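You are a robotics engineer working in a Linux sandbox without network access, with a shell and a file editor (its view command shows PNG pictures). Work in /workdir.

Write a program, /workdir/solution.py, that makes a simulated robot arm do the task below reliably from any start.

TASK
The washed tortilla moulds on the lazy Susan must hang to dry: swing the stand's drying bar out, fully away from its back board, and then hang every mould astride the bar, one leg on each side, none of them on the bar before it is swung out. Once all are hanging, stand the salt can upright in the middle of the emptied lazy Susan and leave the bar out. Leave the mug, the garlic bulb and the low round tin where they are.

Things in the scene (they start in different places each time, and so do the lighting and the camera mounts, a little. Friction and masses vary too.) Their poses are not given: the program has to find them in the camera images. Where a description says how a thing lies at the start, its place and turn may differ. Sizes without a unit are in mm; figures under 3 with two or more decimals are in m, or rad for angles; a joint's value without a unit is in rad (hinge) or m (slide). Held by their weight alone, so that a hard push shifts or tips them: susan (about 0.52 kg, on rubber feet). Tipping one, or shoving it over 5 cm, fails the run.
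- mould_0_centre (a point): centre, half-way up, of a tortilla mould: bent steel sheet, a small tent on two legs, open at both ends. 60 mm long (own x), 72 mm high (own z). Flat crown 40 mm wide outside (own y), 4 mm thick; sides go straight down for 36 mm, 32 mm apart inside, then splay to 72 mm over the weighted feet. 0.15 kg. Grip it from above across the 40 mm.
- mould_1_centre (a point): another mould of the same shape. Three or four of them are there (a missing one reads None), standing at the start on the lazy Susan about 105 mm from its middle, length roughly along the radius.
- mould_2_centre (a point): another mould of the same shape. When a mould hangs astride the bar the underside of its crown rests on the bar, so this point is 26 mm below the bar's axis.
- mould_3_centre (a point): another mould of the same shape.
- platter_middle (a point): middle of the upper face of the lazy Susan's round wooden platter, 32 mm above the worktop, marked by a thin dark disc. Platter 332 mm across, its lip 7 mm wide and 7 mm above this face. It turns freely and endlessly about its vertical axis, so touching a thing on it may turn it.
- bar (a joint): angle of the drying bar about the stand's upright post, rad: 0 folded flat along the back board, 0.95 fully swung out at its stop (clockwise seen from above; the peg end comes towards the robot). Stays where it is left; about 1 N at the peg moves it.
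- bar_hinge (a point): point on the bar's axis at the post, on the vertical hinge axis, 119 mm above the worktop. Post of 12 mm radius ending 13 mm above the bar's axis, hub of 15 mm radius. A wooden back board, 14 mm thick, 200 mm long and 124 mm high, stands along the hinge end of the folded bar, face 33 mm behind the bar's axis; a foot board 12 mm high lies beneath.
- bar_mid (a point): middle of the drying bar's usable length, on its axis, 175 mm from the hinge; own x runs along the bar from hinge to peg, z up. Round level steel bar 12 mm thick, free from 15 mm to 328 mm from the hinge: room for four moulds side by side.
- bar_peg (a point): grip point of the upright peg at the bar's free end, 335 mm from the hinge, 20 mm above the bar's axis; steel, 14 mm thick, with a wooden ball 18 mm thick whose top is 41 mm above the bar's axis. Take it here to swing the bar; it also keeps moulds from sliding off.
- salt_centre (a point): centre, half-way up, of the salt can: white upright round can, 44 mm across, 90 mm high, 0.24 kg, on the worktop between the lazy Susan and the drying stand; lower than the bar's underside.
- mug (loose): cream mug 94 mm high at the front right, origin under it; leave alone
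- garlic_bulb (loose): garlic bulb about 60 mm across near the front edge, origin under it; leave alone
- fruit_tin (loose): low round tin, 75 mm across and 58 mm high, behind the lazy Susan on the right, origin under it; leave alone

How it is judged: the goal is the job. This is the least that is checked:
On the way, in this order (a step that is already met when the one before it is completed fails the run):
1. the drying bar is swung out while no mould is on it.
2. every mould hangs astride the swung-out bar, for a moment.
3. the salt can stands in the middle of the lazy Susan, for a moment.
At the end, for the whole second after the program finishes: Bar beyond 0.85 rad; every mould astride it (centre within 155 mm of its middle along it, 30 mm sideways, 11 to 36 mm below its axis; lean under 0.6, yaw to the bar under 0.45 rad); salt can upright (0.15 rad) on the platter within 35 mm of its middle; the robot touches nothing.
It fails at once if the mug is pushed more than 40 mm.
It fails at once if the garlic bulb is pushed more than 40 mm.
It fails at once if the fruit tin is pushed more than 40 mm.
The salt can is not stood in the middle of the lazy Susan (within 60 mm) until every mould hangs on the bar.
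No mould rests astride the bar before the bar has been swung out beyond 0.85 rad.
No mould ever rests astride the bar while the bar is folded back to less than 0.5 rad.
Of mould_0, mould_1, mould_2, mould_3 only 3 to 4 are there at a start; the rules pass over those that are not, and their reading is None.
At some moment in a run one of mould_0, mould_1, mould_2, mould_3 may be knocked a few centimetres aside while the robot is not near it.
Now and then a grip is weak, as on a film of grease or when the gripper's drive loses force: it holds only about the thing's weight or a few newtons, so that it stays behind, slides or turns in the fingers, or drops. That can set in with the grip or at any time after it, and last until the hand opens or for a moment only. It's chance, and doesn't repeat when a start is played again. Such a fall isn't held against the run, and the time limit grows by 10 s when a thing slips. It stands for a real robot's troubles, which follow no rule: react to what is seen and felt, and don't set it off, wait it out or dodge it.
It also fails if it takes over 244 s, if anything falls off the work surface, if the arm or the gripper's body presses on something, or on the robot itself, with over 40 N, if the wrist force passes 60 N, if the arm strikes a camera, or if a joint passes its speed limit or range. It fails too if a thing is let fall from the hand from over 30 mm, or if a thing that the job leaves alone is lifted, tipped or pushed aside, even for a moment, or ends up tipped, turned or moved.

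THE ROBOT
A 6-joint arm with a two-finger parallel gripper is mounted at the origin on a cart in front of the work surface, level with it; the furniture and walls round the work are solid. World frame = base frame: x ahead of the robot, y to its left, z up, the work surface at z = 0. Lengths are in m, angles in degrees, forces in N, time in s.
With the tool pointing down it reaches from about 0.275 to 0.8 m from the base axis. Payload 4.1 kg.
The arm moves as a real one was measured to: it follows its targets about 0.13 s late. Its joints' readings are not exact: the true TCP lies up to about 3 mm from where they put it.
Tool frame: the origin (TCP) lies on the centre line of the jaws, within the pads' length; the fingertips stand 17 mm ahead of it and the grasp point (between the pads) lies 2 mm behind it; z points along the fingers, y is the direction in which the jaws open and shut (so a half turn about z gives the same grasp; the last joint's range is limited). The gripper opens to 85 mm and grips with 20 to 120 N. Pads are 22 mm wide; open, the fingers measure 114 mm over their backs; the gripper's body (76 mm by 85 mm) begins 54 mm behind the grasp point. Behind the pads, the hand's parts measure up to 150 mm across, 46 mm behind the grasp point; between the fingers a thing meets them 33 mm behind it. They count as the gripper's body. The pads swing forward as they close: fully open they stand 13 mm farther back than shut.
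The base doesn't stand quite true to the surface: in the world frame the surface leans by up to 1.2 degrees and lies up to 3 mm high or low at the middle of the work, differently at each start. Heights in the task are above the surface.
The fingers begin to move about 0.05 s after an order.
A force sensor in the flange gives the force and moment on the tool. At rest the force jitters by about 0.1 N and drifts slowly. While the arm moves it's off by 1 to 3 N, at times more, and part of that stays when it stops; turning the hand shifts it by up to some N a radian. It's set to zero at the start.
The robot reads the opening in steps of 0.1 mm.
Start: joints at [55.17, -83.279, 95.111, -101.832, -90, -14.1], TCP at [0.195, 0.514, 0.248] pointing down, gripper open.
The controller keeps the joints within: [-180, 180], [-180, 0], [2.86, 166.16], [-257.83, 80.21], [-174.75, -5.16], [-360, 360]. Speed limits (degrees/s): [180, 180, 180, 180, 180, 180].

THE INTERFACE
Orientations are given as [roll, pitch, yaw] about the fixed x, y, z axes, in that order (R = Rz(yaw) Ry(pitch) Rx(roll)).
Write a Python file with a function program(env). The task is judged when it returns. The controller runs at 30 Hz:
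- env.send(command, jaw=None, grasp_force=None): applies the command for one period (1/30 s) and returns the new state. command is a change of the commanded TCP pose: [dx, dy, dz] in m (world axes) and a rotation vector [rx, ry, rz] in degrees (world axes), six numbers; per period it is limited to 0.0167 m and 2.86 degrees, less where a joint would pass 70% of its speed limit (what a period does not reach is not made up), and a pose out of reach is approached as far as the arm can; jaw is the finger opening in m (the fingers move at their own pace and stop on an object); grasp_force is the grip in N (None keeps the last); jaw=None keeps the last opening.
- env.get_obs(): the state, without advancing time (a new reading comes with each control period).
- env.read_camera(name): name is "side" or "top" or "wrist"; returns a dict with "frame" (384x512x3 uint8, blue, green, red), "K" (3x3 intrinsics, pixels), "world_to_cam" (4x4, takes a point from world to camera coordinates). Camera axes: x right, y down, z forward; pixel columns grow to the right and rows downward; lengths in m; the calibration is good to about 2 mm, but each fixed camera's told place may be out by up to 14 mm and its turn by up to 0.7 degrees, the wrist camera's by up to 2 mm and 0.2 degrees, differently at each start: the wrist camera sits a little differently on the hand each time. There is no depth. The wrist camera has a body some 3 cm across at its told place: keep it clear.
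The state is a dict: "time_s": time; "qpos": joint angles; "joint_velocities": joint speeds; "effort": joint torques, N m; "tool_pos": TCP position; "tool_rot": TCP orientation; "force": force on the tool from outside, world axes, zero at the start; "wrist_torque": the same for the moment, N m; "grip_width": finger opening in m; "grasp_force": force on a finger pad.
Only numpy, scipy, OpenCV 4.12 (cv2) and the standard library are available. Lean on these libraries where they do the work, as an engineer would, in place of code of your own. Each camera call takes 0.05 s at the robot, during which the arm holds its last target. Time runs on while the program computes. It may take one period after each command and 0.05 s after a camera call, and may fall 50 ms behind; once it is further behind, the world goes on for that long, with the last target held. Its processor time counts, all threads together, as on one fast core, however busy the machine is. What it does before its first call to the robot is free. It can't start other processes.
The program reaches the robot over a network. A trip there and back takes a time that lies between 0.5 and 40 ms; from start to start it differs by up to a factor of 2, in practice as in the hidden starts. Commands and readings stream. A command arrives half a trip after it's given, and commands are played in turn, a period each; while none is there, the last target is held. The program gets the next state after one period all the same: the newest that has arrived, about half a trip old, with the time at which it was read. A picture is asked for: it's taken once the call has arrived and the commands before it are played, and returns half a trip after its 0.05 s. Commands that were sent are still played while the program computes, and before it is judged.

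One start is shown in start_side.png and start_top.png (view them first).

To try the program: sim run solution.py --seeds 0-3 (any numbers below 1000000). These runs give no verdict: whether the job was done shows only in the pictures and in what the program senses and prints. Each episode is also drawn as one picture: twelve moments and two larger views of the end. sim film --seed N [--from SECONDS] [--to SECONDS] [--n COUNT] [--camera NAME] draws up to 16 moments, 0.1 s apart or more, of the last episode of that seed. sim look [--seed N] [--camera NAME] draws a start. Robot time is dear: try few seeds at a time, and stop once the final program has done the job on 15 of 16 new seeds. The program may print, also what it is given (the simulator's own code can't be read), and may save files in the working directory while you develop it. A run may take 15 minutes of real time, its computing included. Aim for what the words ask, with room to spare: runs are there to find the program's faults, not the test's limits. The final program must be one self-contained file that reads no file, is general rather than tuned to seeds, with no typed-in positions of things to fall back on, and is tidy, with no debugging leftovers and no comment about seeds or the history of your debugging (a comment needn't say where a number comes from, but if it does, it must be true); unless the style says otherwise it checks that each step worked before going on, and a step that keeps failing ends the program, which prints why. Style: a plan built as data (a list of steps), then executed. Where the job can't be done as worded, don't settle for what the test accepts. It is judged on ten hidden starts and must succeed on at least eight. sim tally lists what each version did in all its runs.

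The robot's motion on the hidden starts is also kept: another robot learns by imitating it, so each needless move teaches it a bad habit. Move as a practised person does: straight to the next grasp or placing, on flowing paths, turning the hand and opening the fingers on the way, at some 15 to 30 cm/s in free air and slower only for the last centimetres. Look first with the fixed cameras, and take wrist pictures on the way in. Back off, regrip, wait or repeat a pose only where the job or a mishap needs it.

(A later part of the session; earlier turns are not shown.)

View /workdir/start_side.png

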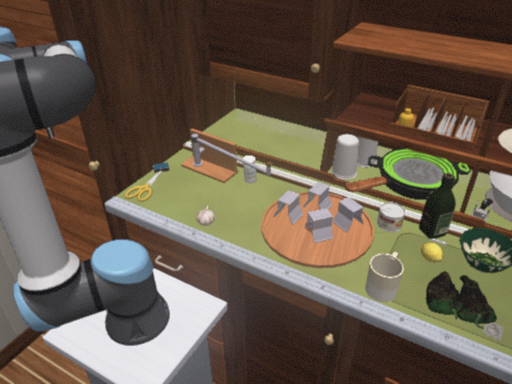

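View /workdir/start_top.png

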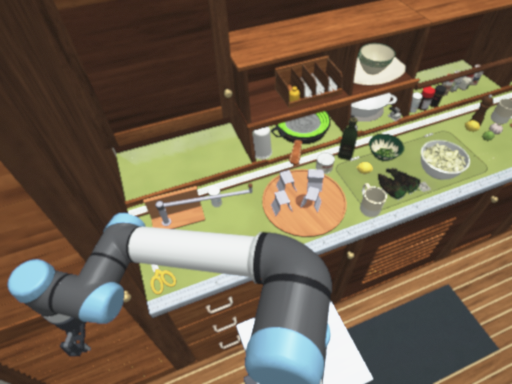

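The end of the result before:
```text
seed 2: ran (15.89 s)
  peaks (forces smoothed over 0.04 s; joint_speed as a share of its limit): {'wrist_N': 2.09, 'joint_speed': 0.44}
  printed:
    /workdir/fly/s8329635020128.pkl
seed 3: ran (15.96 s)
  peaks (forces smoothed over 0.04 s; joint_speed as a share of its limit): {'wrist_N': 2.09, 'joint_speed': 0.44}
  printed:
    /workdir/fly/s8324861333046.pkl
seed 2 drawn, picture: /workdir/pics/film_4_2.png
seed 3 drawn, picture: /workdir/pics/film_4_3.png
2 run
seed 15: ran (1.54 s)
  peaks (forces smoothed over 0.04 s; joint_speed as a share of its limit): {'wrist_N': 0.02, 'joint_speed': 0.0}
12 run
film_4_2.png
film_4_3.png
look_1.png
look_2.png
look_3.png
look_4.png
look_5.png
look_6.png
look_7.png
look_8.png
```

```bash
cd /workdir; python3 -c "
import cv2,numpy as np,pickle
np.set_printoptions(precision=4,suppress=True)
d=pickle.load(open('fly/s8329635020128.pkl','rb'))
ims=[s['frame'] for s in d['shots']]
for s in d['shots']: print(s['tag'],s['pre']['time_s'],s['obs']['time_s'],s['pre']['tool_pos'],s['obs']['tool_pos'],np.linalg.inv(s['world_to_cam'])[:3,3],s.keys())
ims+=[d['side2']['frame']]*(12-len(ims))
cv2.imwrite('/tmp/a.png',np.vstack([np.hstack(ims[i:i+3]) for i in (0,3,6,9)]))
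for c,s in d['log'][::6]: print(round(s['time_s'],3),c,s['tool_pos'],s['tool_rot'],s['force'],s['grip_width'])
"
```

View /tmp/a.png

View /workdir/pics/film_4_2.png

```text
move 2.575 2.6583 [0.3727 0.2256 0.3002] [0.3931 0.2202 0.3002] [0.4198 0.2904 0.4254] dict_keys(['frame', 'K', 'world_to_cam', 'obs', 'pre', 'tag'])
rest 3.625 3.7083 [0.47 0.2  0.3 ] [0.47 0.2  0.3 ] [0.5107 0.2665 0.4251] dict_keys(['frame', 'K', 'world_to_cam', 'obs', 'pre', 'tag'])
move 4.175 4.2583 [0.4812 0.1757 0.2934] [0.4864 0.1641 0.2902] [0.521  0.2402 0.4176] dict_keys(['frame', 'K', 'world_to_cam', 'obs', 'pre', 'tag'])
move 4.725 4.8083 [0.5195 0.0917 0.2705] [0.527  0.0751 0.2659] [0.5526 0.1582 0.3942] dict_keys(['frame', 'K', 'world_to_cam', 'obs', 'pre', 'tag'])
rest 5.975 6.0583 [ 0.57 -0.02  0.24] [ 0.57 -0.02  0.24] [0.5908 0.0552 0.3651] dict_keys(['frame', 'K', 'world_to_cam', 'obs', 'pre', 'tag'])
rest 7.7583 7.8417 [0.45 0.   0.27] [0.45 0.   0.27] [0.5204 0.0336 0.3952] dict_keys(['frame', 'K', 'world_to_cam', 'obs', 'pre', 'tag'])
move 8.5417 8.625 [ 0.4608 -0.0704  0.2701] [ 0.4633 -0.0872  0.27  ] [ 0.5319 -0.0419  0.3952] dict_keys(['frame', 'K', 'world_to_cam', 'obs', 'pre', 'tag'])
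rest 9.825 9.9083 [ 0.48 -0.2   0.27] [ 0.48 -0.2   0.27] [ 0.5504 -0.1664  0.3951] dict_keys(['frame', 'K', 'world_to_cam', 'obs', 'pre', 'tag'])
move 10.3083 10.3833 [ 0.4801 -0.2001  0.2496] [ 0.4801 -0.2001  0.2396] [ 0.5505 -0.1665  0.3715] dict_keys(['frame', 'K', 'world_to_cam', 'obs', 'pre', 'tag'])
rest 11.2833 11.3583 [ 0.48 -0.2   0.19] [ 0.48 -0.2   0.19] [ 0.5504 -0.1664  0.3152] dict_keys(['frame', 'K', 'world_to_cam', 'obs', 'pre', 'tag'])
rest 14.3583 14.4333 [ 0.5  -0.2   0.27] [ 0.5  -0.2   0.27] [ 0.4269 -0.1727  0.3951] dict_keys(['frame', 'K', 'world_to_cam', 'obs', 'pre', 'tag'])
0.175 [ 0.1947  0.514   0.2484 69.2701] [0.1947 0.5144 0.2483] [-179.9994    0.0003   69.2706] [-0.0268 -0.3194  0.1547] 0.085396
0.375 [ 0.1951  0.4963  0.2521 69.2506] [0.1947 0.5099 0.2491] [-179.9928    0.0178   69.272 ] [-0.1312  1.1169 -1.4487] 0.085396
0.575 [ 0.1959  0.4586  0.2601 69.2089] [0.1954 0.4857 0.2543] [-179.9928    0.0185   69.2493] [0.223  1.7919 0.6065] 0.085396
0.775 [ 0.1969  0.4096  0.2705 69.1546] [0.1965 0.4443 0.2633] [-179.9942    0.0131   69.2025] [ 0.1059 -0.7818  0.6542] 0.085396
0.975 [ 0.1981  0.3577  0.2814 69.0971] [0.1977 0.3939 0.2741] [-179.9972    0.0053   69.1455] [-0.0594  0.8632  2.6126] 0.085396
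1.175 [ 0.1991  0.3115  0.2912 69.046 ] [0.1989 0.3433 0.2848] [179.9975  -0.0028  69.085 ] [-1.2596 -0.8932 -0.3705] 0.085396
1.375 [ 0.1998  0.2796  0.298  69.0106] [0.1997 0.301  0.2937] [179.9881  -0.0121  69.03  ] [ 0.563  -1.7951 -1.3085] 0.085396
1.575 [ 0.2004  0.2699  0.3    69.    ] [0.2001 0.2756 0.299 ] [179.9765  -0.0229  68.9866] [-0.3785  0.1999  0.5456] 0.085396
1.775 [ 0.2176  0.2654  0.3    69.    ] [0.2043 0.2692 0.3   ] [179.9899  -0.0151  69.0066] [-1.2145 -0.3741 -0.1598] 0.085396
1.975 [ 0.2546  0.2558  0.3    69.    ] [0.2279 0.263  0.3001] [179.9915  -0.013   69.021 ] [-1.7293  0.4987 -1.6454] 0.085396
2.175 [ 0.3038  0.2431  0.3    69.    ] [0.2688 0.2525 0.3002] [179.9916  -0.0094  69.01  ] [-0.3502  1.2646 -0.09  ] 0.085396
2.375 [ 0.3574  0.2292  0.3    69.    ] [0.3196 0.2394 0.3002] [179.9948  -0.0038  68.9997] [-1.8168  0.009  -0.0536] 0.085396
2.575 [ 0.4079  0.2161  0.3    69.    ] [0.3727 0.2256 0.3002] [-179.9995    0.0014   68.9935] [-0.2145  0.1102  1.9798] 0.085396
2.858 [ 0.4474  0.2059  0.3    69.    ] [0.4221 0.2126 0.3002] [179.9955  -0.0049  69.008 ] [-1.1584  0.4148 -0.8656] 0.085396
3.058 [ 0.4684  0.2004  0.3    69.    ] [0.4548 0.204  0.3   ] [-179.9944    0.005    68.9887] [-0.5809 -0.9801  0.4251] 0.085396
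3.258 [ 0.47  0.2   0.3  69.  ] [0.4688 0.2003 0.2999] [-179.9934    0.0047   68.9853] [ 0.0645 -0.7984 -0.4131] 0.085396
3.458 [ 0.47  0.2   0.3  69.  ] [0.47 0.2  0.3 ] [-179.9985    0.0011   68.997 ] [ 0.5755 -0.5957  0.1321] 0.085396
3.742 [ 0.4701  0.1997  0.2999 69.0205] [0.47 0.2  0.3 ] [179.9991  -0.0002  68.9997] [ 0.6258 -0.7111  0.2721] 0.085396
3.942 [ 0.4758  0.1873  0.2965 69.9216] [0.4714 0.197  0.2992] [179.9929  -0.0075  69.2452] [0.6681 1.3275 0.5118] 0.085396
4.142 [ 0.488   0.1603  0.2892 71.8851] [0.4792 0.1799 0.2946] [179.9915  -0.0067  70.4944] [-1.3373  0.2007  0.2367] 0.085396
4.425 [ 0.5046  0.1239  0.2792 74.5362] [0.4938 0.1479 0.2859] [179.9844  -0.0124  72.8239] [-2.1386  0.9096  0.0345] 0.085396
4.625 [ 0.5231  0.0831  0.2681 77.4997] [0.5103 0.112  0.276 ] [179.9918  -0.0022  75.4297] [-0.7951 -1.1823  0.9917] 0.085396
4.908 [ 0.5413  0.0432  0.2572 80.4008] [0.5318 0.0641 0.2628] [-179.9796    0.0001   78.8406] [-0.9983  0.8439 -0.556 ] 0.085396
5.108 [ 0.5567  0.0094  0.248  82.8643] [0.5463 0.0327 0.2544] [179.995    0.0004  81.1893] [ 0.6982 -1.4666 -1.4456] 0.085396
5.308 [ 0.567  -0.0133  0.2418 84.5153] [0.5601 0.002  0.246 ] [-179.9925    0.0007   83.3819] [ 0.0049  0.7449 -2.0466] 0.085396
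5.508 [ 0.57 -0.02  0.24 85.  ] [ 0.5682 -0.0162  0.241 ] [-179.9929    0.0018   84.6882] [-1.3754 -0.2337 -0.2715] 0.085396
5.708 [ 0.57 -0.02  0.24 85.  ] [ 0.5699 -0.0199  0.24  ] [-179.9934   -0.001    84.9742] [ 0.5386 -0.0008  0.6388] 0.06512
5.908 [ 0.57 -0.02  0.24 85.  ] [ 0.57 -0.02  0.24] [-179.9996   -0.0006   84.9983] [0.3146 0.4485 0.6527] 0.050024
6.192 [ 0.5659 -0.0193  0.241  83.3196] [ 0.5697 -0.02    0.2401] [-179.9983   -0.0008   84.8711] [0.0742 0.2099 0.6594] 0.057128
6.392 [ 0.5474 -0.0162  0.2457 75.7579] [ 0.5609 -0.0185  0.2422] [-179.9859   -0.0015   81.2346] [ 0.7029  0.4618 -1.9716] 0.070004
6.592 [ 0.52   -0.0117  0.2525 64.5665] [ 0.5394 -0.0149  0.2476] [-179.9885   -0.0002   72.4876] [ 0.6873 -1.0675 -0.9856] 0.070004
6.792 [ 0.4903 -0.0067  0.2599 52.4678] [ 0.5111 -0.0102  0.2549] [-179.9954    0.0005   60.9334] [ 1.8741  0.7915 -0.6423] 0.070004
6.992 [ 0.4651 -0.0025  0.2662 42.1838] [ 0.4825 -0.0054  0.262 ] [179.9972  -0.001   49.2746] [ 0.3328 -1.9467  0.1473] 0.070004
7.192 [ 0.4511 -0.0002  0.2697 36.4369] [ 0.4603 -0.0017  0.2676] [179.9893  -0.0066  40.2306] [ 0.2841 -0.6885 -0.0041] 0.070004
7.392 [ 0.45  0.    0.27 36.  ] [ 0.4509 -0.0001  0.2699] [179.9842  -0.0114  36.3886] [-0.5148 -0.3369 -0.4637] 0.070004
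7.592 [ 0.45  0.    0.27 36.  ] [ 0.45 -0.    0.27] [179.9971  -0.001   36.02  ] [-0.52   -0.8693  0.0628] 0.070004
7.875 [ 0.4501 -0.0003  0.27   36.    ] [ 0.45 -0.    0.27] [179.9992  -0.0004  36.0001] [-0.5733 -1.1952 -0.5183] 0.070004
8.075 [ 0.4522 -0.0148  0.27   36.    ] [ 0.4505 -0.0036  0.27  ] [179.9995  -0.0044  36.0152] [-1.4082  0.5751  1.5098] 0.070004
8.275 [ 0.4568 -0.0456  0.27   36.    ] [ 0.4536 -0.0234  0.27  ] [-179.9993   -0.0026   36.0193] [-1.0725 -0.3052  0.1224] 0.070004
8.475 [ 0.4629 -0.0858  0.27   36.    ] [ 0.4588 -0.0572  0.2701] [179.9962  -0.0035  36.0111] [ 1.1014 -1.7787  1.2685] 0.070004
8.758 [ 0.4692 -0.1282  0.27   36.    ] [ 0.4655 -0.1029  0.27  ] [-179.9923   -0.0022   35.9973] [-0.2309  0.7612 -1.0788] 0.070004
8.958 [ 0.4749 -0.166   0.27   36.    ] [ 0.4712 -0.1399  0.2701] [179.9972  -0.0009  36.0035] [-1.9921 -0.982  -0.7223] 0.070004
9.158 [ 0.4788 -0.1922  0.27   36.    ] [ 0.4763 -0.1745  0.27  ] [-179.9974    0.0025   35.9884] [-0.0358 -2.3577 -1.2065] 0.070004
9.358 [ 0.48 -0.2   0.27 36.  ] [ 0.4793 -0.1955  0.2699] [-179.9943    0.0041   35.9815] [ 0.035  -0.624   1.1306] 0.070004
9.558 [ 0.48 -0.2   0.27 36.  ] [ 0.48   -0.1998  0.27  ] [-179.9956    0.0015   35.9911] [-0.9726 -1.4483  0.2675] 0.070004
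9.758 [ 0.48 -0.2   0.27 36.  ] [ 0.48 -0.2   0.27] [-179.9994   -0.0003   35.9994] [-1.2285 -0.999   0.5233] 0.070004
10.042 [ 0.48   -0.2     0.2641 36.    ] [ 0.48   -0.2     0.2696] [179.9872  -0.0036  36.0001] [-1.1651 -0.1713  1.3001] 0.070004
10.242 [ 0.48   -0.2     0.2399 36.    ] [ 0.4801 -0.2001  0.2575] [179.965   -0.0108  36.0015] [-1.3253 -2.5916  0.8524] 0.070004
10.517 [ 0.48   -0.2     0.2107 36.    ] [ 0.4801 -0.2001  0.2282] [179.9806  -0.0055  36.0001] [-0.005  -0.2638  1.4168] 0.070004
10.717 [ 0.48   -0.2     0.1916 36.    ] [ 0.48   -0.2     0.2039] [-179.9871    0.004    35.9994] [ 0.1578  0.4769 -0.1276] 0.070004
10.917 [ 0.48 -0.2   0.19 36.  ] [ 0.4799 -0.2     0.1911] [-179.9697    0.0084   35.9994] [-0.3054 -1.5262  0.2006] 0.06304799999999999
11.117 [ 0.48 -0.2   0.19 36.  ] [ 0.48 -0.2   0.19] [-179.9955    0.0008   36.0001] [-0.382  -1.4019  0.3299] 0.039959999999999996
11.392 [ 0.48   -0.2     0.19   36.0708] [ 0.48 -0.2   0.19] [179.9993  -0.0007  36.0001] [-0.4131 -1.5214  0.3981] 0.039959999999999996
11.592 [ 0.4805 -0.2     0.192  39.284 ] [ 0.4801 -0.1999  0.1904] [-179.9935    0.0013   36.8107] [-0.0173 -0.4841 -0.5962] 0.061716
11.792 [ 0.4816 -0.2     0.1964 46.6822] [ 0.4808 -0.2     0.1932] [-179.9962    0.001    41.3423] [-0.2622 -0.7032  1.0071] 0.084952
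11.992 [ 0.4832 -0.2     0.2028 57.4422] [ 0.482  -0.2     0.1982] [-179.9954    0.0004   49.7614] [-0.4096 -0.8827  0.6657] 0.084952
12.192 [ 0.4852 -0.2     0.2107 70.7407] [ 0.4838 -0.2     0.2051] [-179.9976   -0.0009   61.2985] [ 0.7427 -1.6106  0.1485] 0.084952
12.392 [ 0.4874 -0.2     0.2197 85.7545] [ 0.4858 -0.2     0.2133] [-179.9982   -0.0005   75.1306] [ 0.1011 -0.0788 -0.3933] 0.084952
12.592 [  0.4898  -0.2      0.2292 101.6601] [ 0.4881 -0.2     0.2225] [-179.9999   -0.0007   90.4368] [-0.3012 -1.2993 -1.8029] 0.084952
12.792 [  0.4922  -0.2      0.2387 117.6343] [ 0.4905 -0.2     0.232 ] [-180.        0.0003  106.39  ] [0.429  1.1592 0.2541] 0.084952
12.992 [  0.4945  -0.2      0.2478 132.8539] [ 0.4929 -0.2     0.2415] [-179.9999    0.0003  122.172 ] [0.3921 0.6744 0.276 ] 0.084952
13.192 [  0.4965  -0.2      0.256  146.4954] [ 0.4951 -0.2     0.2503] [179.9993   0.0022 136.955 ] [ 0.408  -0.194  -1.4769] 0.084952
13.392 [  0.4982  -0.2      0.2627 157.7357] [ 0.497 -0.2    0.258] [179.9998   0.0023 149.9188] [ 0.4306  1.7425 -1.3423] 0.084952
13.592 [  0.4994  -0.2      0.2675 165.7514] [ 0.4986 -0.2     0.2642] [-179.999     0.0028  160.2382] [-1.836   0.4107 -1.4601] 0.084952
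13.792 [  0.5     -0.2      0.2698 169.7192] [ 0.4996 -0.2     0.2683] [-179.9984    0.0048  167.0924] [-0.5496  0.7047 -0.4995] 0.084952
13.992 [  0.5   -0.2    0.27 170.  ] [ 0.5    -0.2     0.2699] [-179.9979    0.0038  169.7408] [-1.0828  2.1034 -0.8841] 0.084952
14.192 [  0.5   -0.2    0.27 170.  ] [ 0.5  -0.2   0.27] [179.9997   0.0004 169.987 ] [-0.9476  2.0443 -0.6866] 0.084952
```

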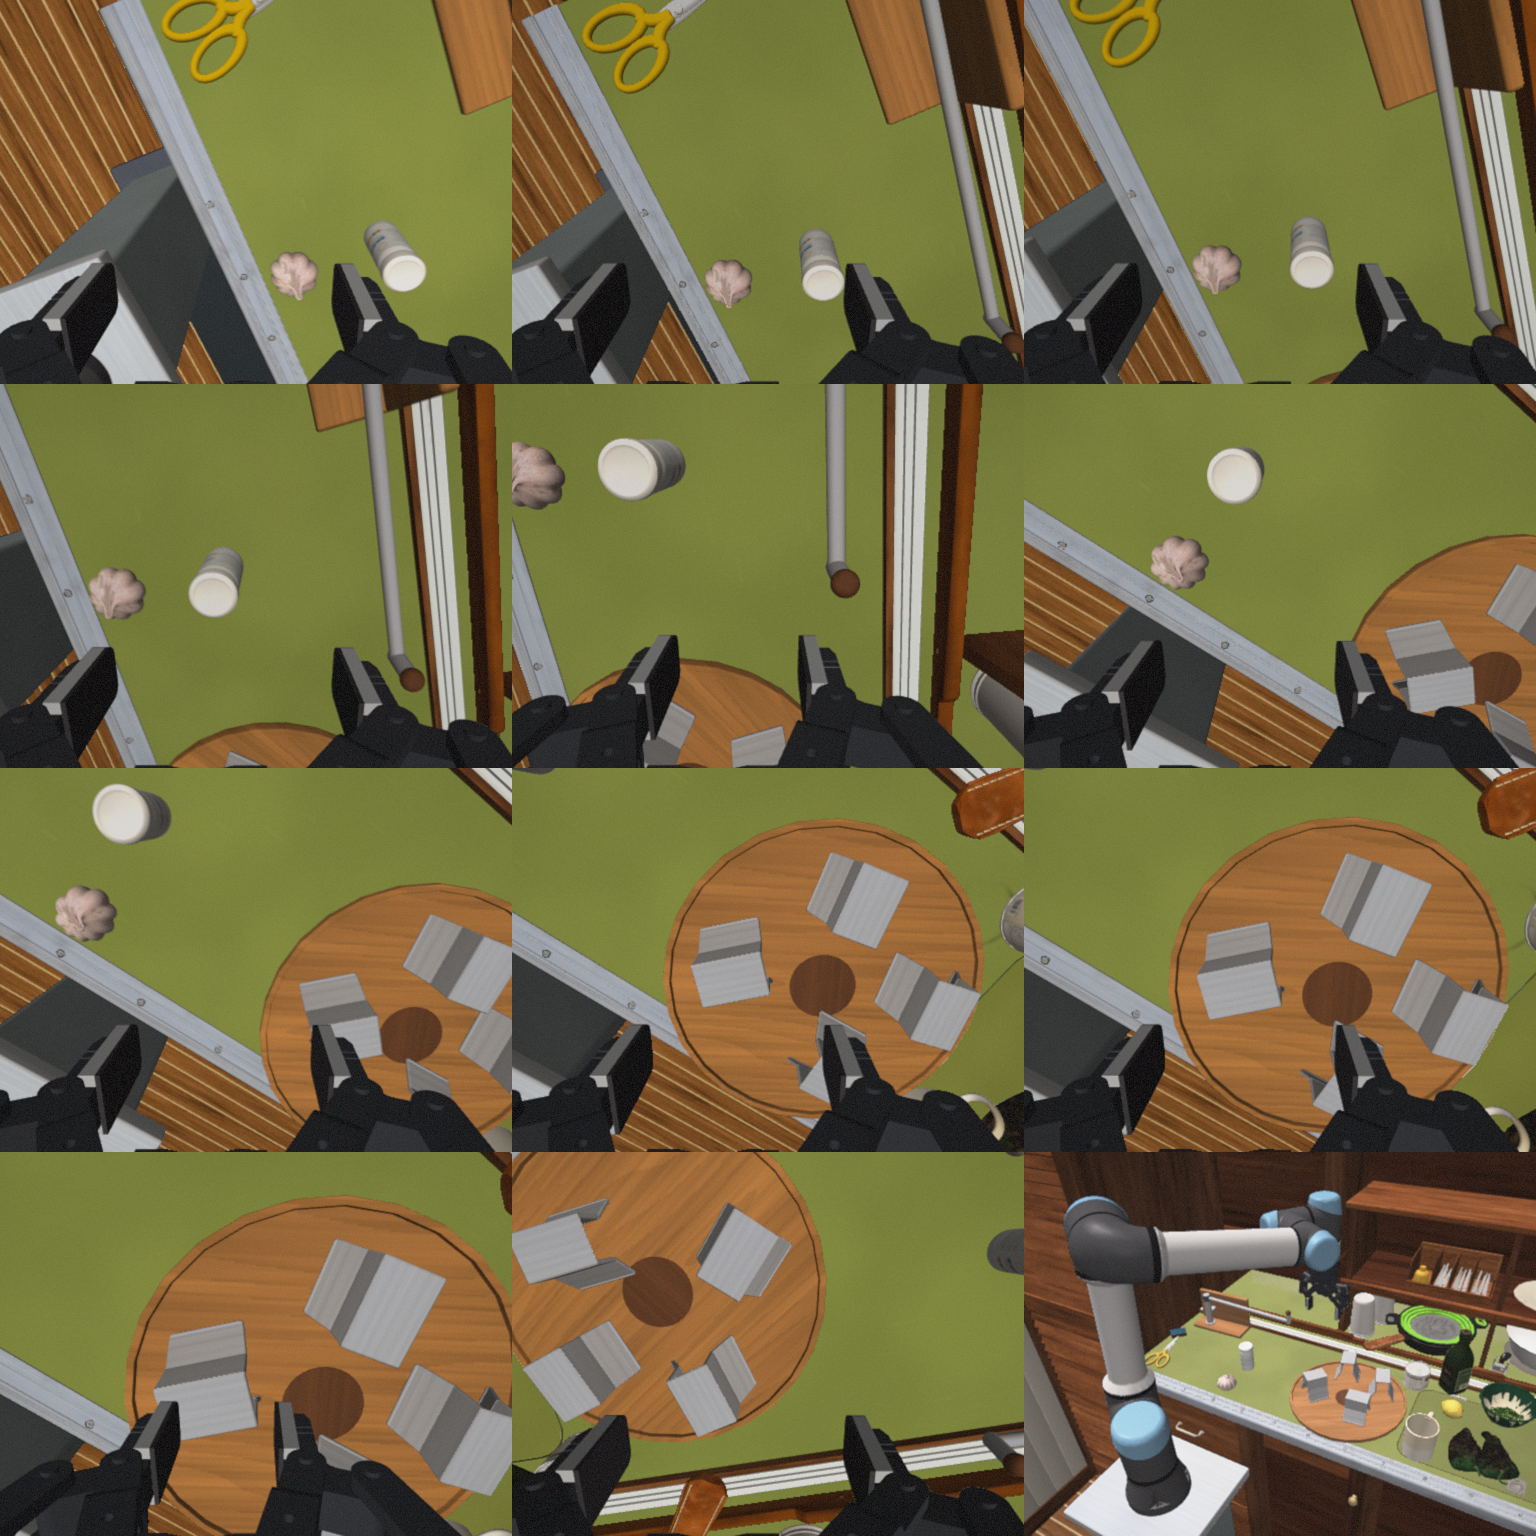

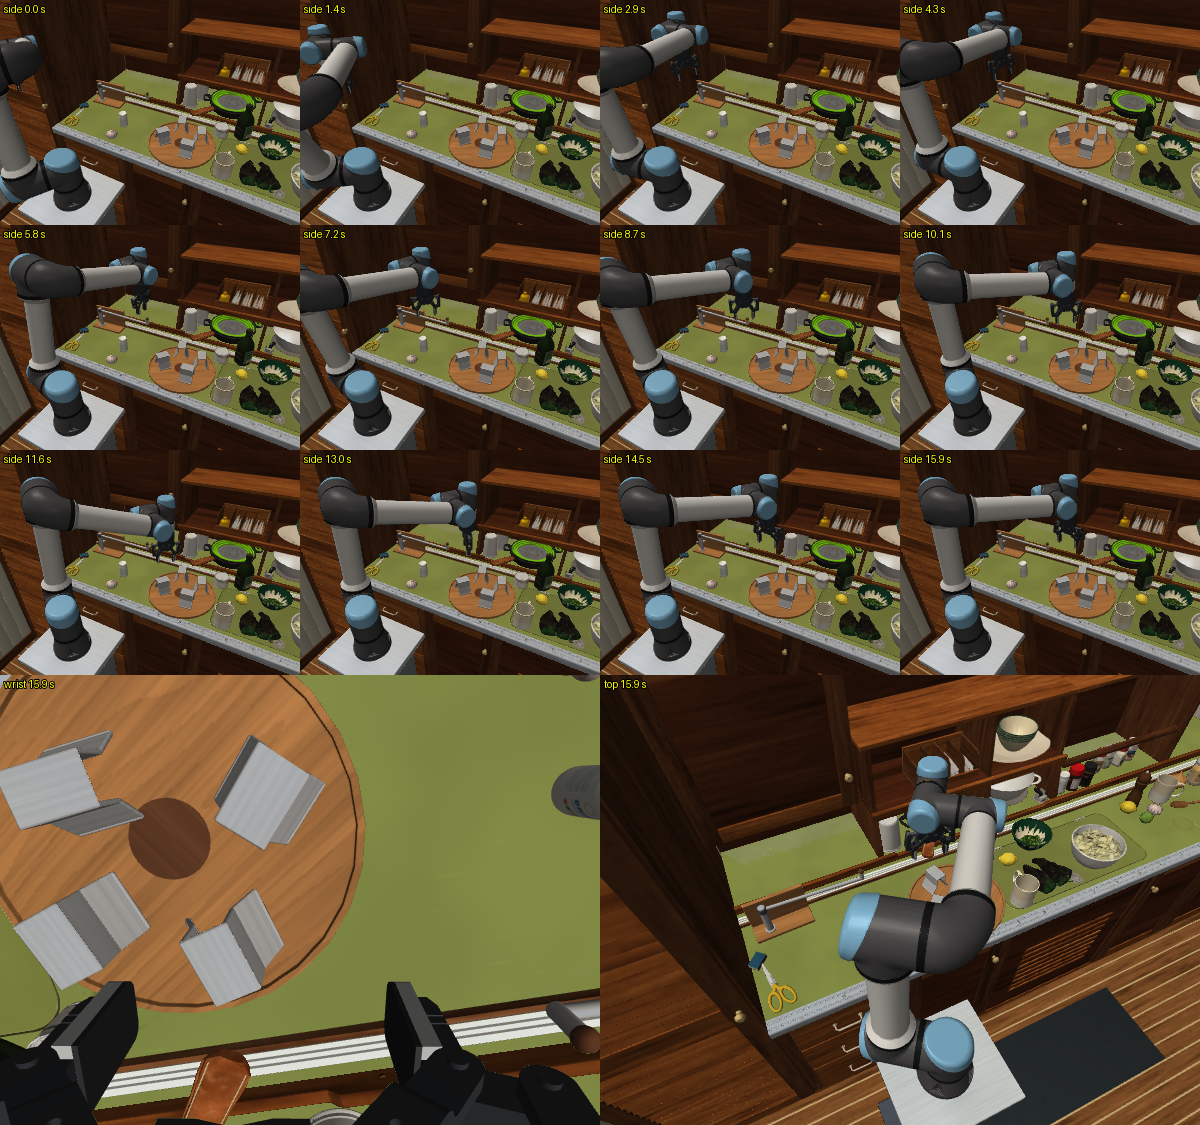

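```bash
cd /workdir; python3 -c "
import cv2,numpy as np,pickle,glob
fs=sorted(glob.glob('data/*.pkl'))
ds=[pickle.load(open(f,'rb')) for f in fs]
for n,b in (('side',(100,110,420,310)),('top',(110,110,410,270))):
  ims=[cv2.resize(d[n]['frame'][b[1]:b[3],b[0]:b[2]],None,fx=1.7,fy=1.7,interpolation=cv2.INTER_CUBIC) for d in ds]
  ims+=[ims[0]*0]
  cv2.imwrite(f'/tmp/{n}.png',np.vstack([np.hstack(ims[i:i+3]) for i in range(0,15,3)]))
d=ds[0]
cv2.imwrite('/tmp/a.png',np.vstack([cv2.resize(d['side']['frame'][0:260,160:512],None,fx=3,fy=3,interpolation=cv2.INTER_CUBIC),cv2.resize(d['top']['frame'][0:260,100:452],None,fx=3,fy=3,interpolation=cv2.INTER_CUBIC)]))
"
```

View /tmp/side.png

View /tmp/top.png

View /tmp/a.png

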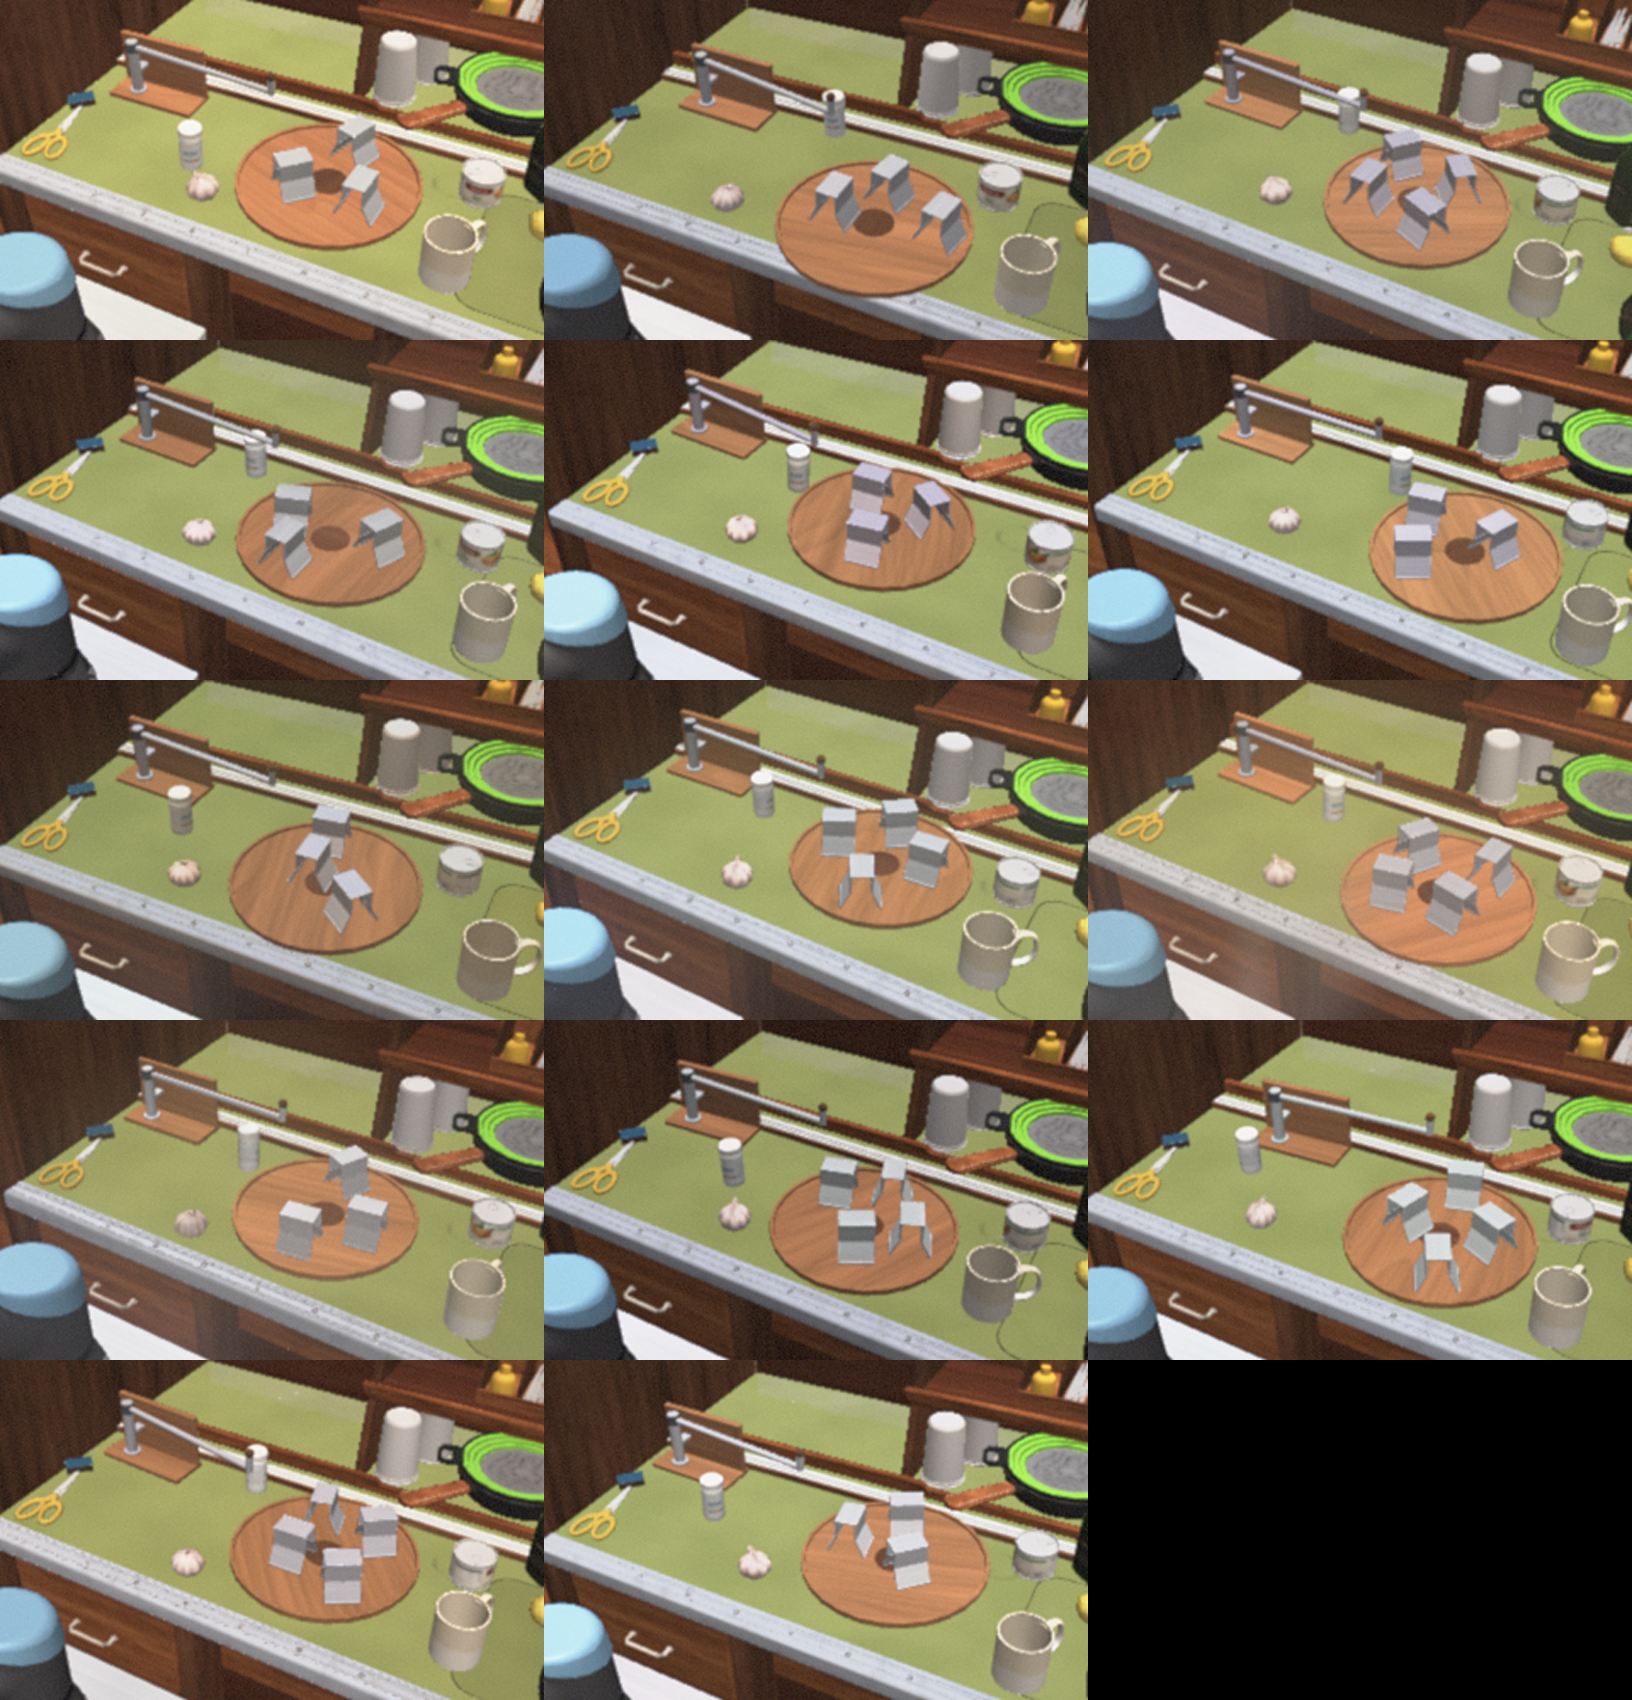

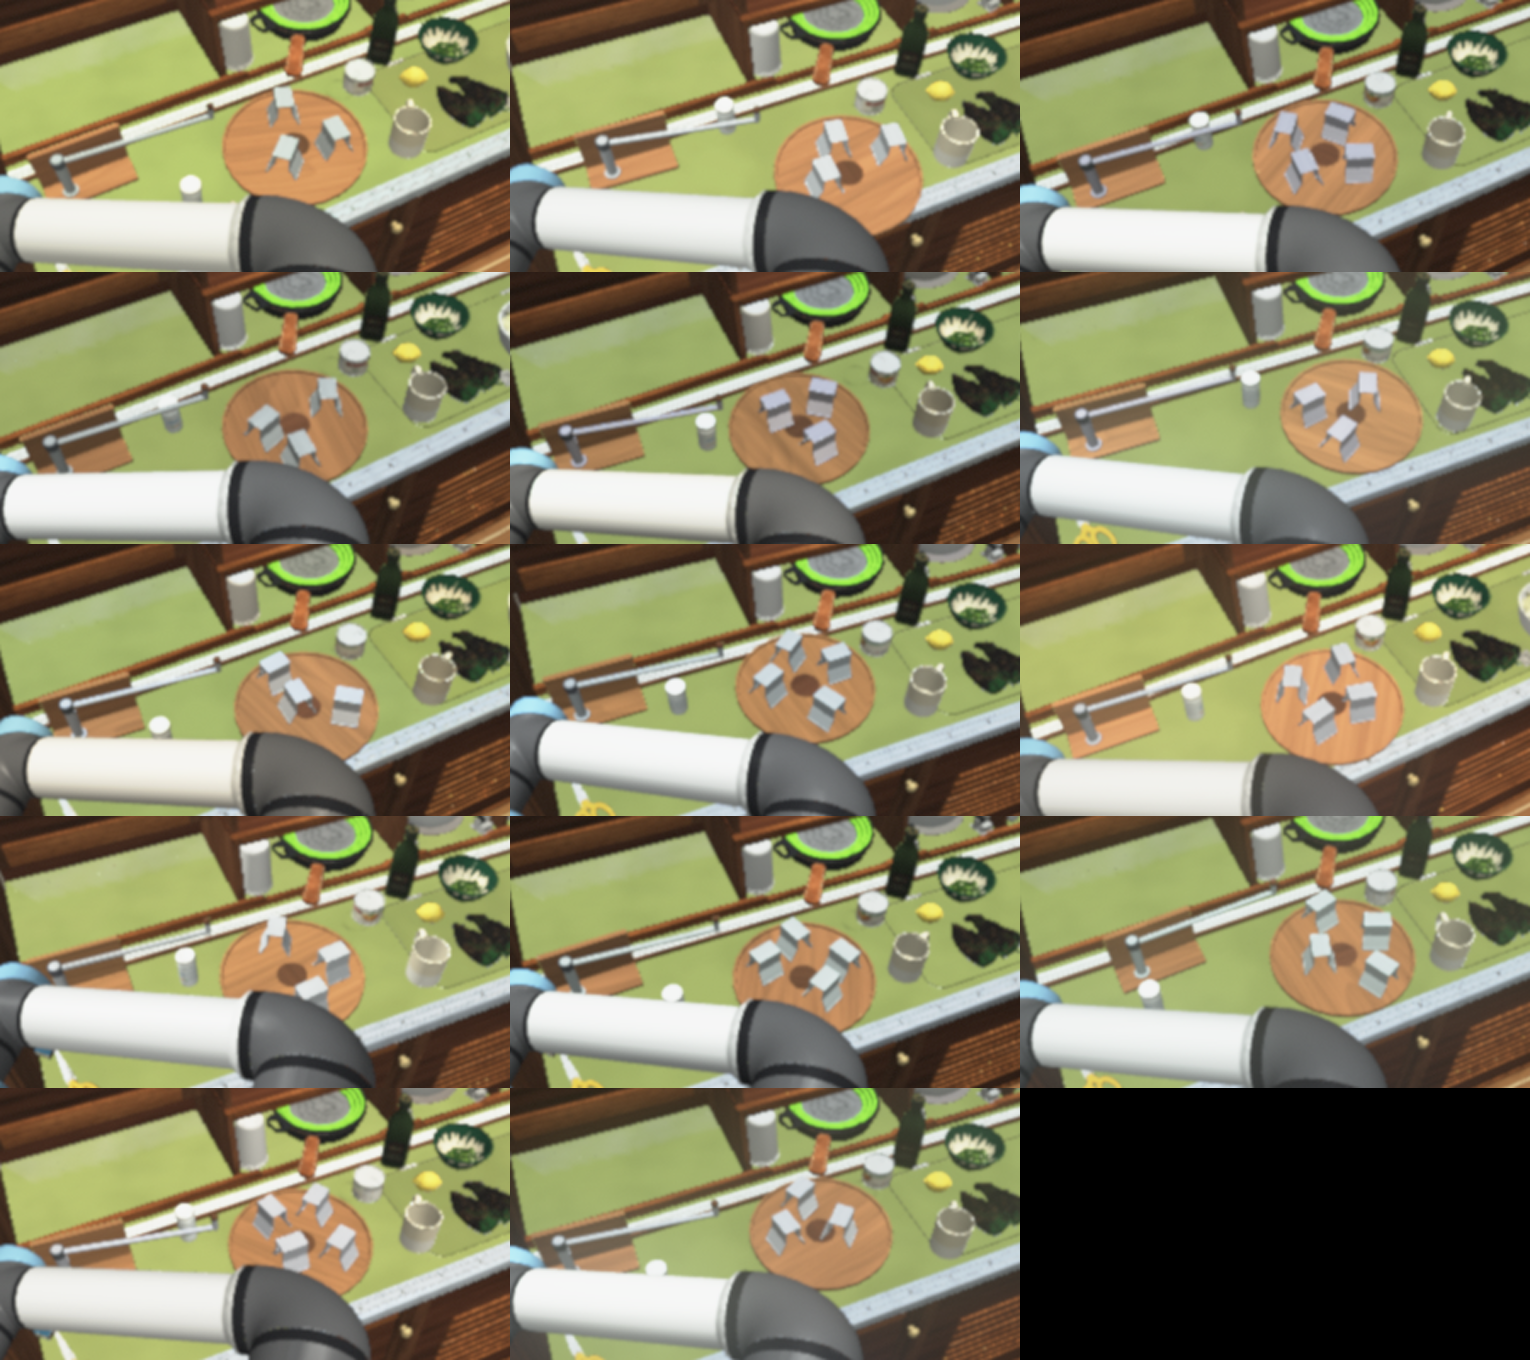

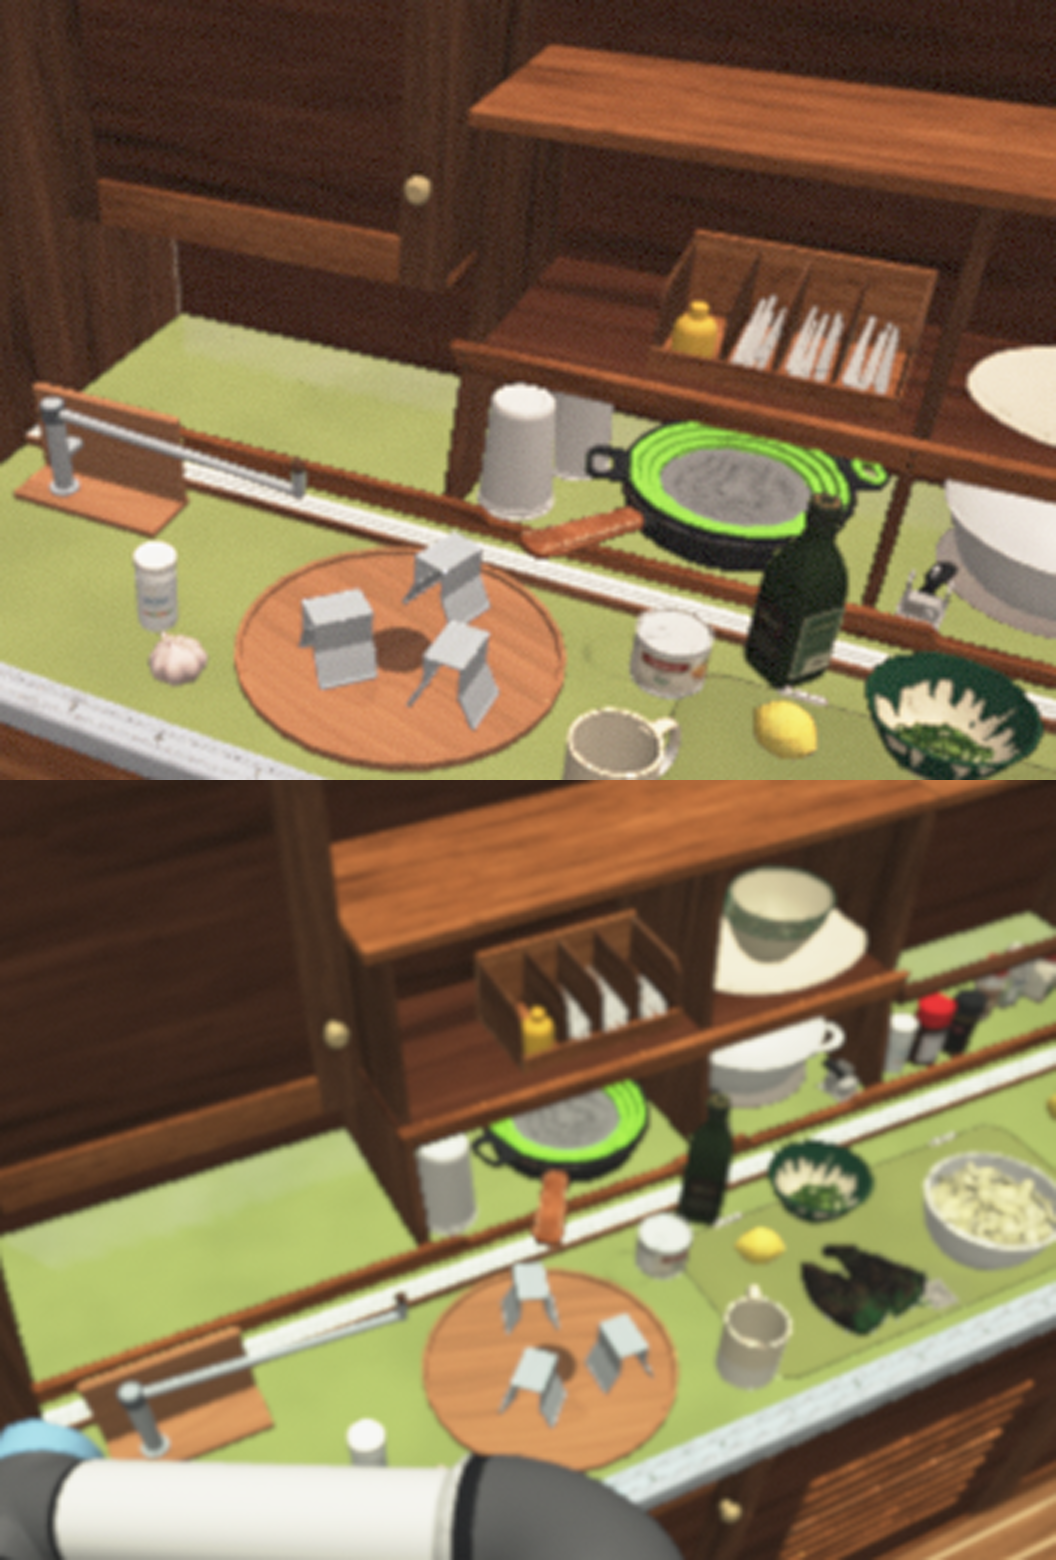

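```bash
cd /workdir; cat > /tmp/t.py <<'E'
import cv2,numpy as np,pickle,glob
np.set_printoptions(precision=3,suppress=True)
fs=sorted(glob.glob('data/*.pkl'))
ds=[pickle.load(open(f,'rb')) for f in fs]
d=ds[0]
P=lambda c:c['K']@c['world_to_cam'][:3]
def tri(a,b):
    a=np.array(a)/3+[160,0]-.33;b=(np.array(b)-[0,780])/3+[100,0]-.33
    X=cv2.triangulatePoints(P(d['side']),P(d['top']),a,b);return (X[:3]/X[3]).ravel()
for n,a,b in [('topshelf',(472,108),(365,955)),('mid',(455,345),(402,1135)),('knob',(418,190),(336,1035)),('panhandle',(530,543),(548,1240)),('bottle',(824,498),(719,1100)),('post',(52,405),(130,1392)),('salt',(155,555),(366,1435)),('cupb',(445,287),(345,1108))]: print(n,tri(a,b))
def on(c,uv,z):
    T=np.linalg.inv(c['world_to_cam']);r=T[:3,:3]@np.linalg.inv(c['K'])@[*uv,1];return T[:3,3]+r*(z-T[2,3])/r[2]
pts=[((133,43),(190,128),(202,188)),((701,57),(835,97),(727,197)),((1228,53),(1349,94),(1276,190)),((143,391),(256,437),(199,532)),((694,381),(798,452),(741,529)),((1240,387),(1401,455),(1285,521)),((139,731),(180,793),(184,872)),((689,720),(762,777),(737,873)),((1242,728),(1334,781),(1280,872)),((148,1070),(248,1130),(191,1223)),((688,1073),(730,1145),(735,1216)),((1275,1092),(1247,1134),(1262,1215)),((128,1404),(257,1452),(187,1562)),((674,1414),(711,1480),(755,1563))]
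for i,(h,s,g) in enumerate(pts):
    f=lambda p:(np.array(p)-[544*(i%3),340*(i//3)])/1.7+[100,110]
    H=on(ds[i]['side'],f(h),.132);S=on(ds[i]['side'],f(s),.09);G=on(ds[i]['side'],f(g),.025)
    u=np.array([-.813,-.582]);n=np.array([.582,-.813])
    print(i,H[:2],S[:2],'salt along/side',(S-H)[:2]@u,(S-H)[:2]@n,'garlic',G[:2],(G-H)[:2]@u,(G-H)[:2]@n)
E
python3 /tmp/t.py
```

```text
topshelf [ 0.856 -0.122  0.434]
mid [ 0.818 -0.132  0.185]
knob [ 0.847 -0.07   0.344]
panhandle [ 0.676 -0.28   0.052]
bottle [ 0.7   -0.553  0.178]
post [0.645 0.307 0.091]
salt [0.486 0.069 0.055]
cupb [ 0.894 -0.084  0.206]
0 [0.599 0.257] [0.456 0.04 ] salt along/side 0.2427628617486363 0.09393133284917368 garlic [ 0.388 -0.021] 0.33365248172738043 0.10305527065576327
1 [0.611 0.231] [ 0.642 -0.052] salt along/side 0.14008346397029972 0.24824991167094362 garlic [0.365 0.026] 0.3197971672181922 0.023629396144114852
2 [0.62  0.269] [0.659 0.01 ] salt along/side 0.11887336551447221 0.2333212082755039 garlic [0.408 0.023] 0.31530675938069636 0.07653260282784445
3 [0.616 0.308] [0.633 0.045] salt along/side 0.1388596288218409 0.22352441792463024 garlic [0.392 0.019] 0.3494312940073042 0.10419905057536775
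4 [0.658 0.331] [0.574 0.029] salt along/side 0.24437086226857915 0.19690001159147644 garlic [0.397 0.047] 0.37704473296066093 0.07915629191494479
5 [0.652 0.313] [ 0.641 -0.074] salt along/side 0.23440435354815098 0.308535791818831 garlic [0.431 0.06 ] 0.3268356904639425 0.07699153872618518
6 [0.616 0.255] [0.518 0.1  ] salt along/side 0.17046501555472146 0.06887209731160322 garlic [0.392 0.018] 0.32059847742261366 0.06174549312579896
7 [0.622 0.317] [0.573 0.105] salt along/side 0.16336138849440196 0.14356507553785744 garlic [0.375 0.028] 0.3684557782190654 0.09072345369986085
8 [0.627 0.296] [0.603 0.065] salt along/side 0.1537809352544518 0.1739684716835848 garlic [0.39  0.051] 0.335233970805253 0.06181925279080194
9 [0.643 0.333] [0.609 0.064] salt along/side 0.18398173235808885 0.19813081575543076 garlic [0.38  0.042] 0.38252832730048775 0.0834253068580079
10 [0.626 0.313] [0.502 0.123] salt along/side 0.211925710588321 0.0828378089608565 garlic [0.397 0.042] 0.344287003996537 0.08718037909852455
11 [0.619 0.17 ] [0.521 0.175] salt along/side 0.0766457353718993 -0.060367949898245954 garlic [0.394 0.061] 0.2460002761754416 -0.041576963283937174
12 [0.607 0.303] [0.645 0.027] salt along/side 0.12935896854248605 0.2469870231201224 garlic [0.369 0.003] 0.36760657344605324 0.10491051993370823
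13 [0.628 0.315] [0.507 0.144] salt along/side 0.1974653770119478 0.06874232681628634 garlic [ 0.4   -0.015] 0.37731135249180353 0.13563202889802078
```

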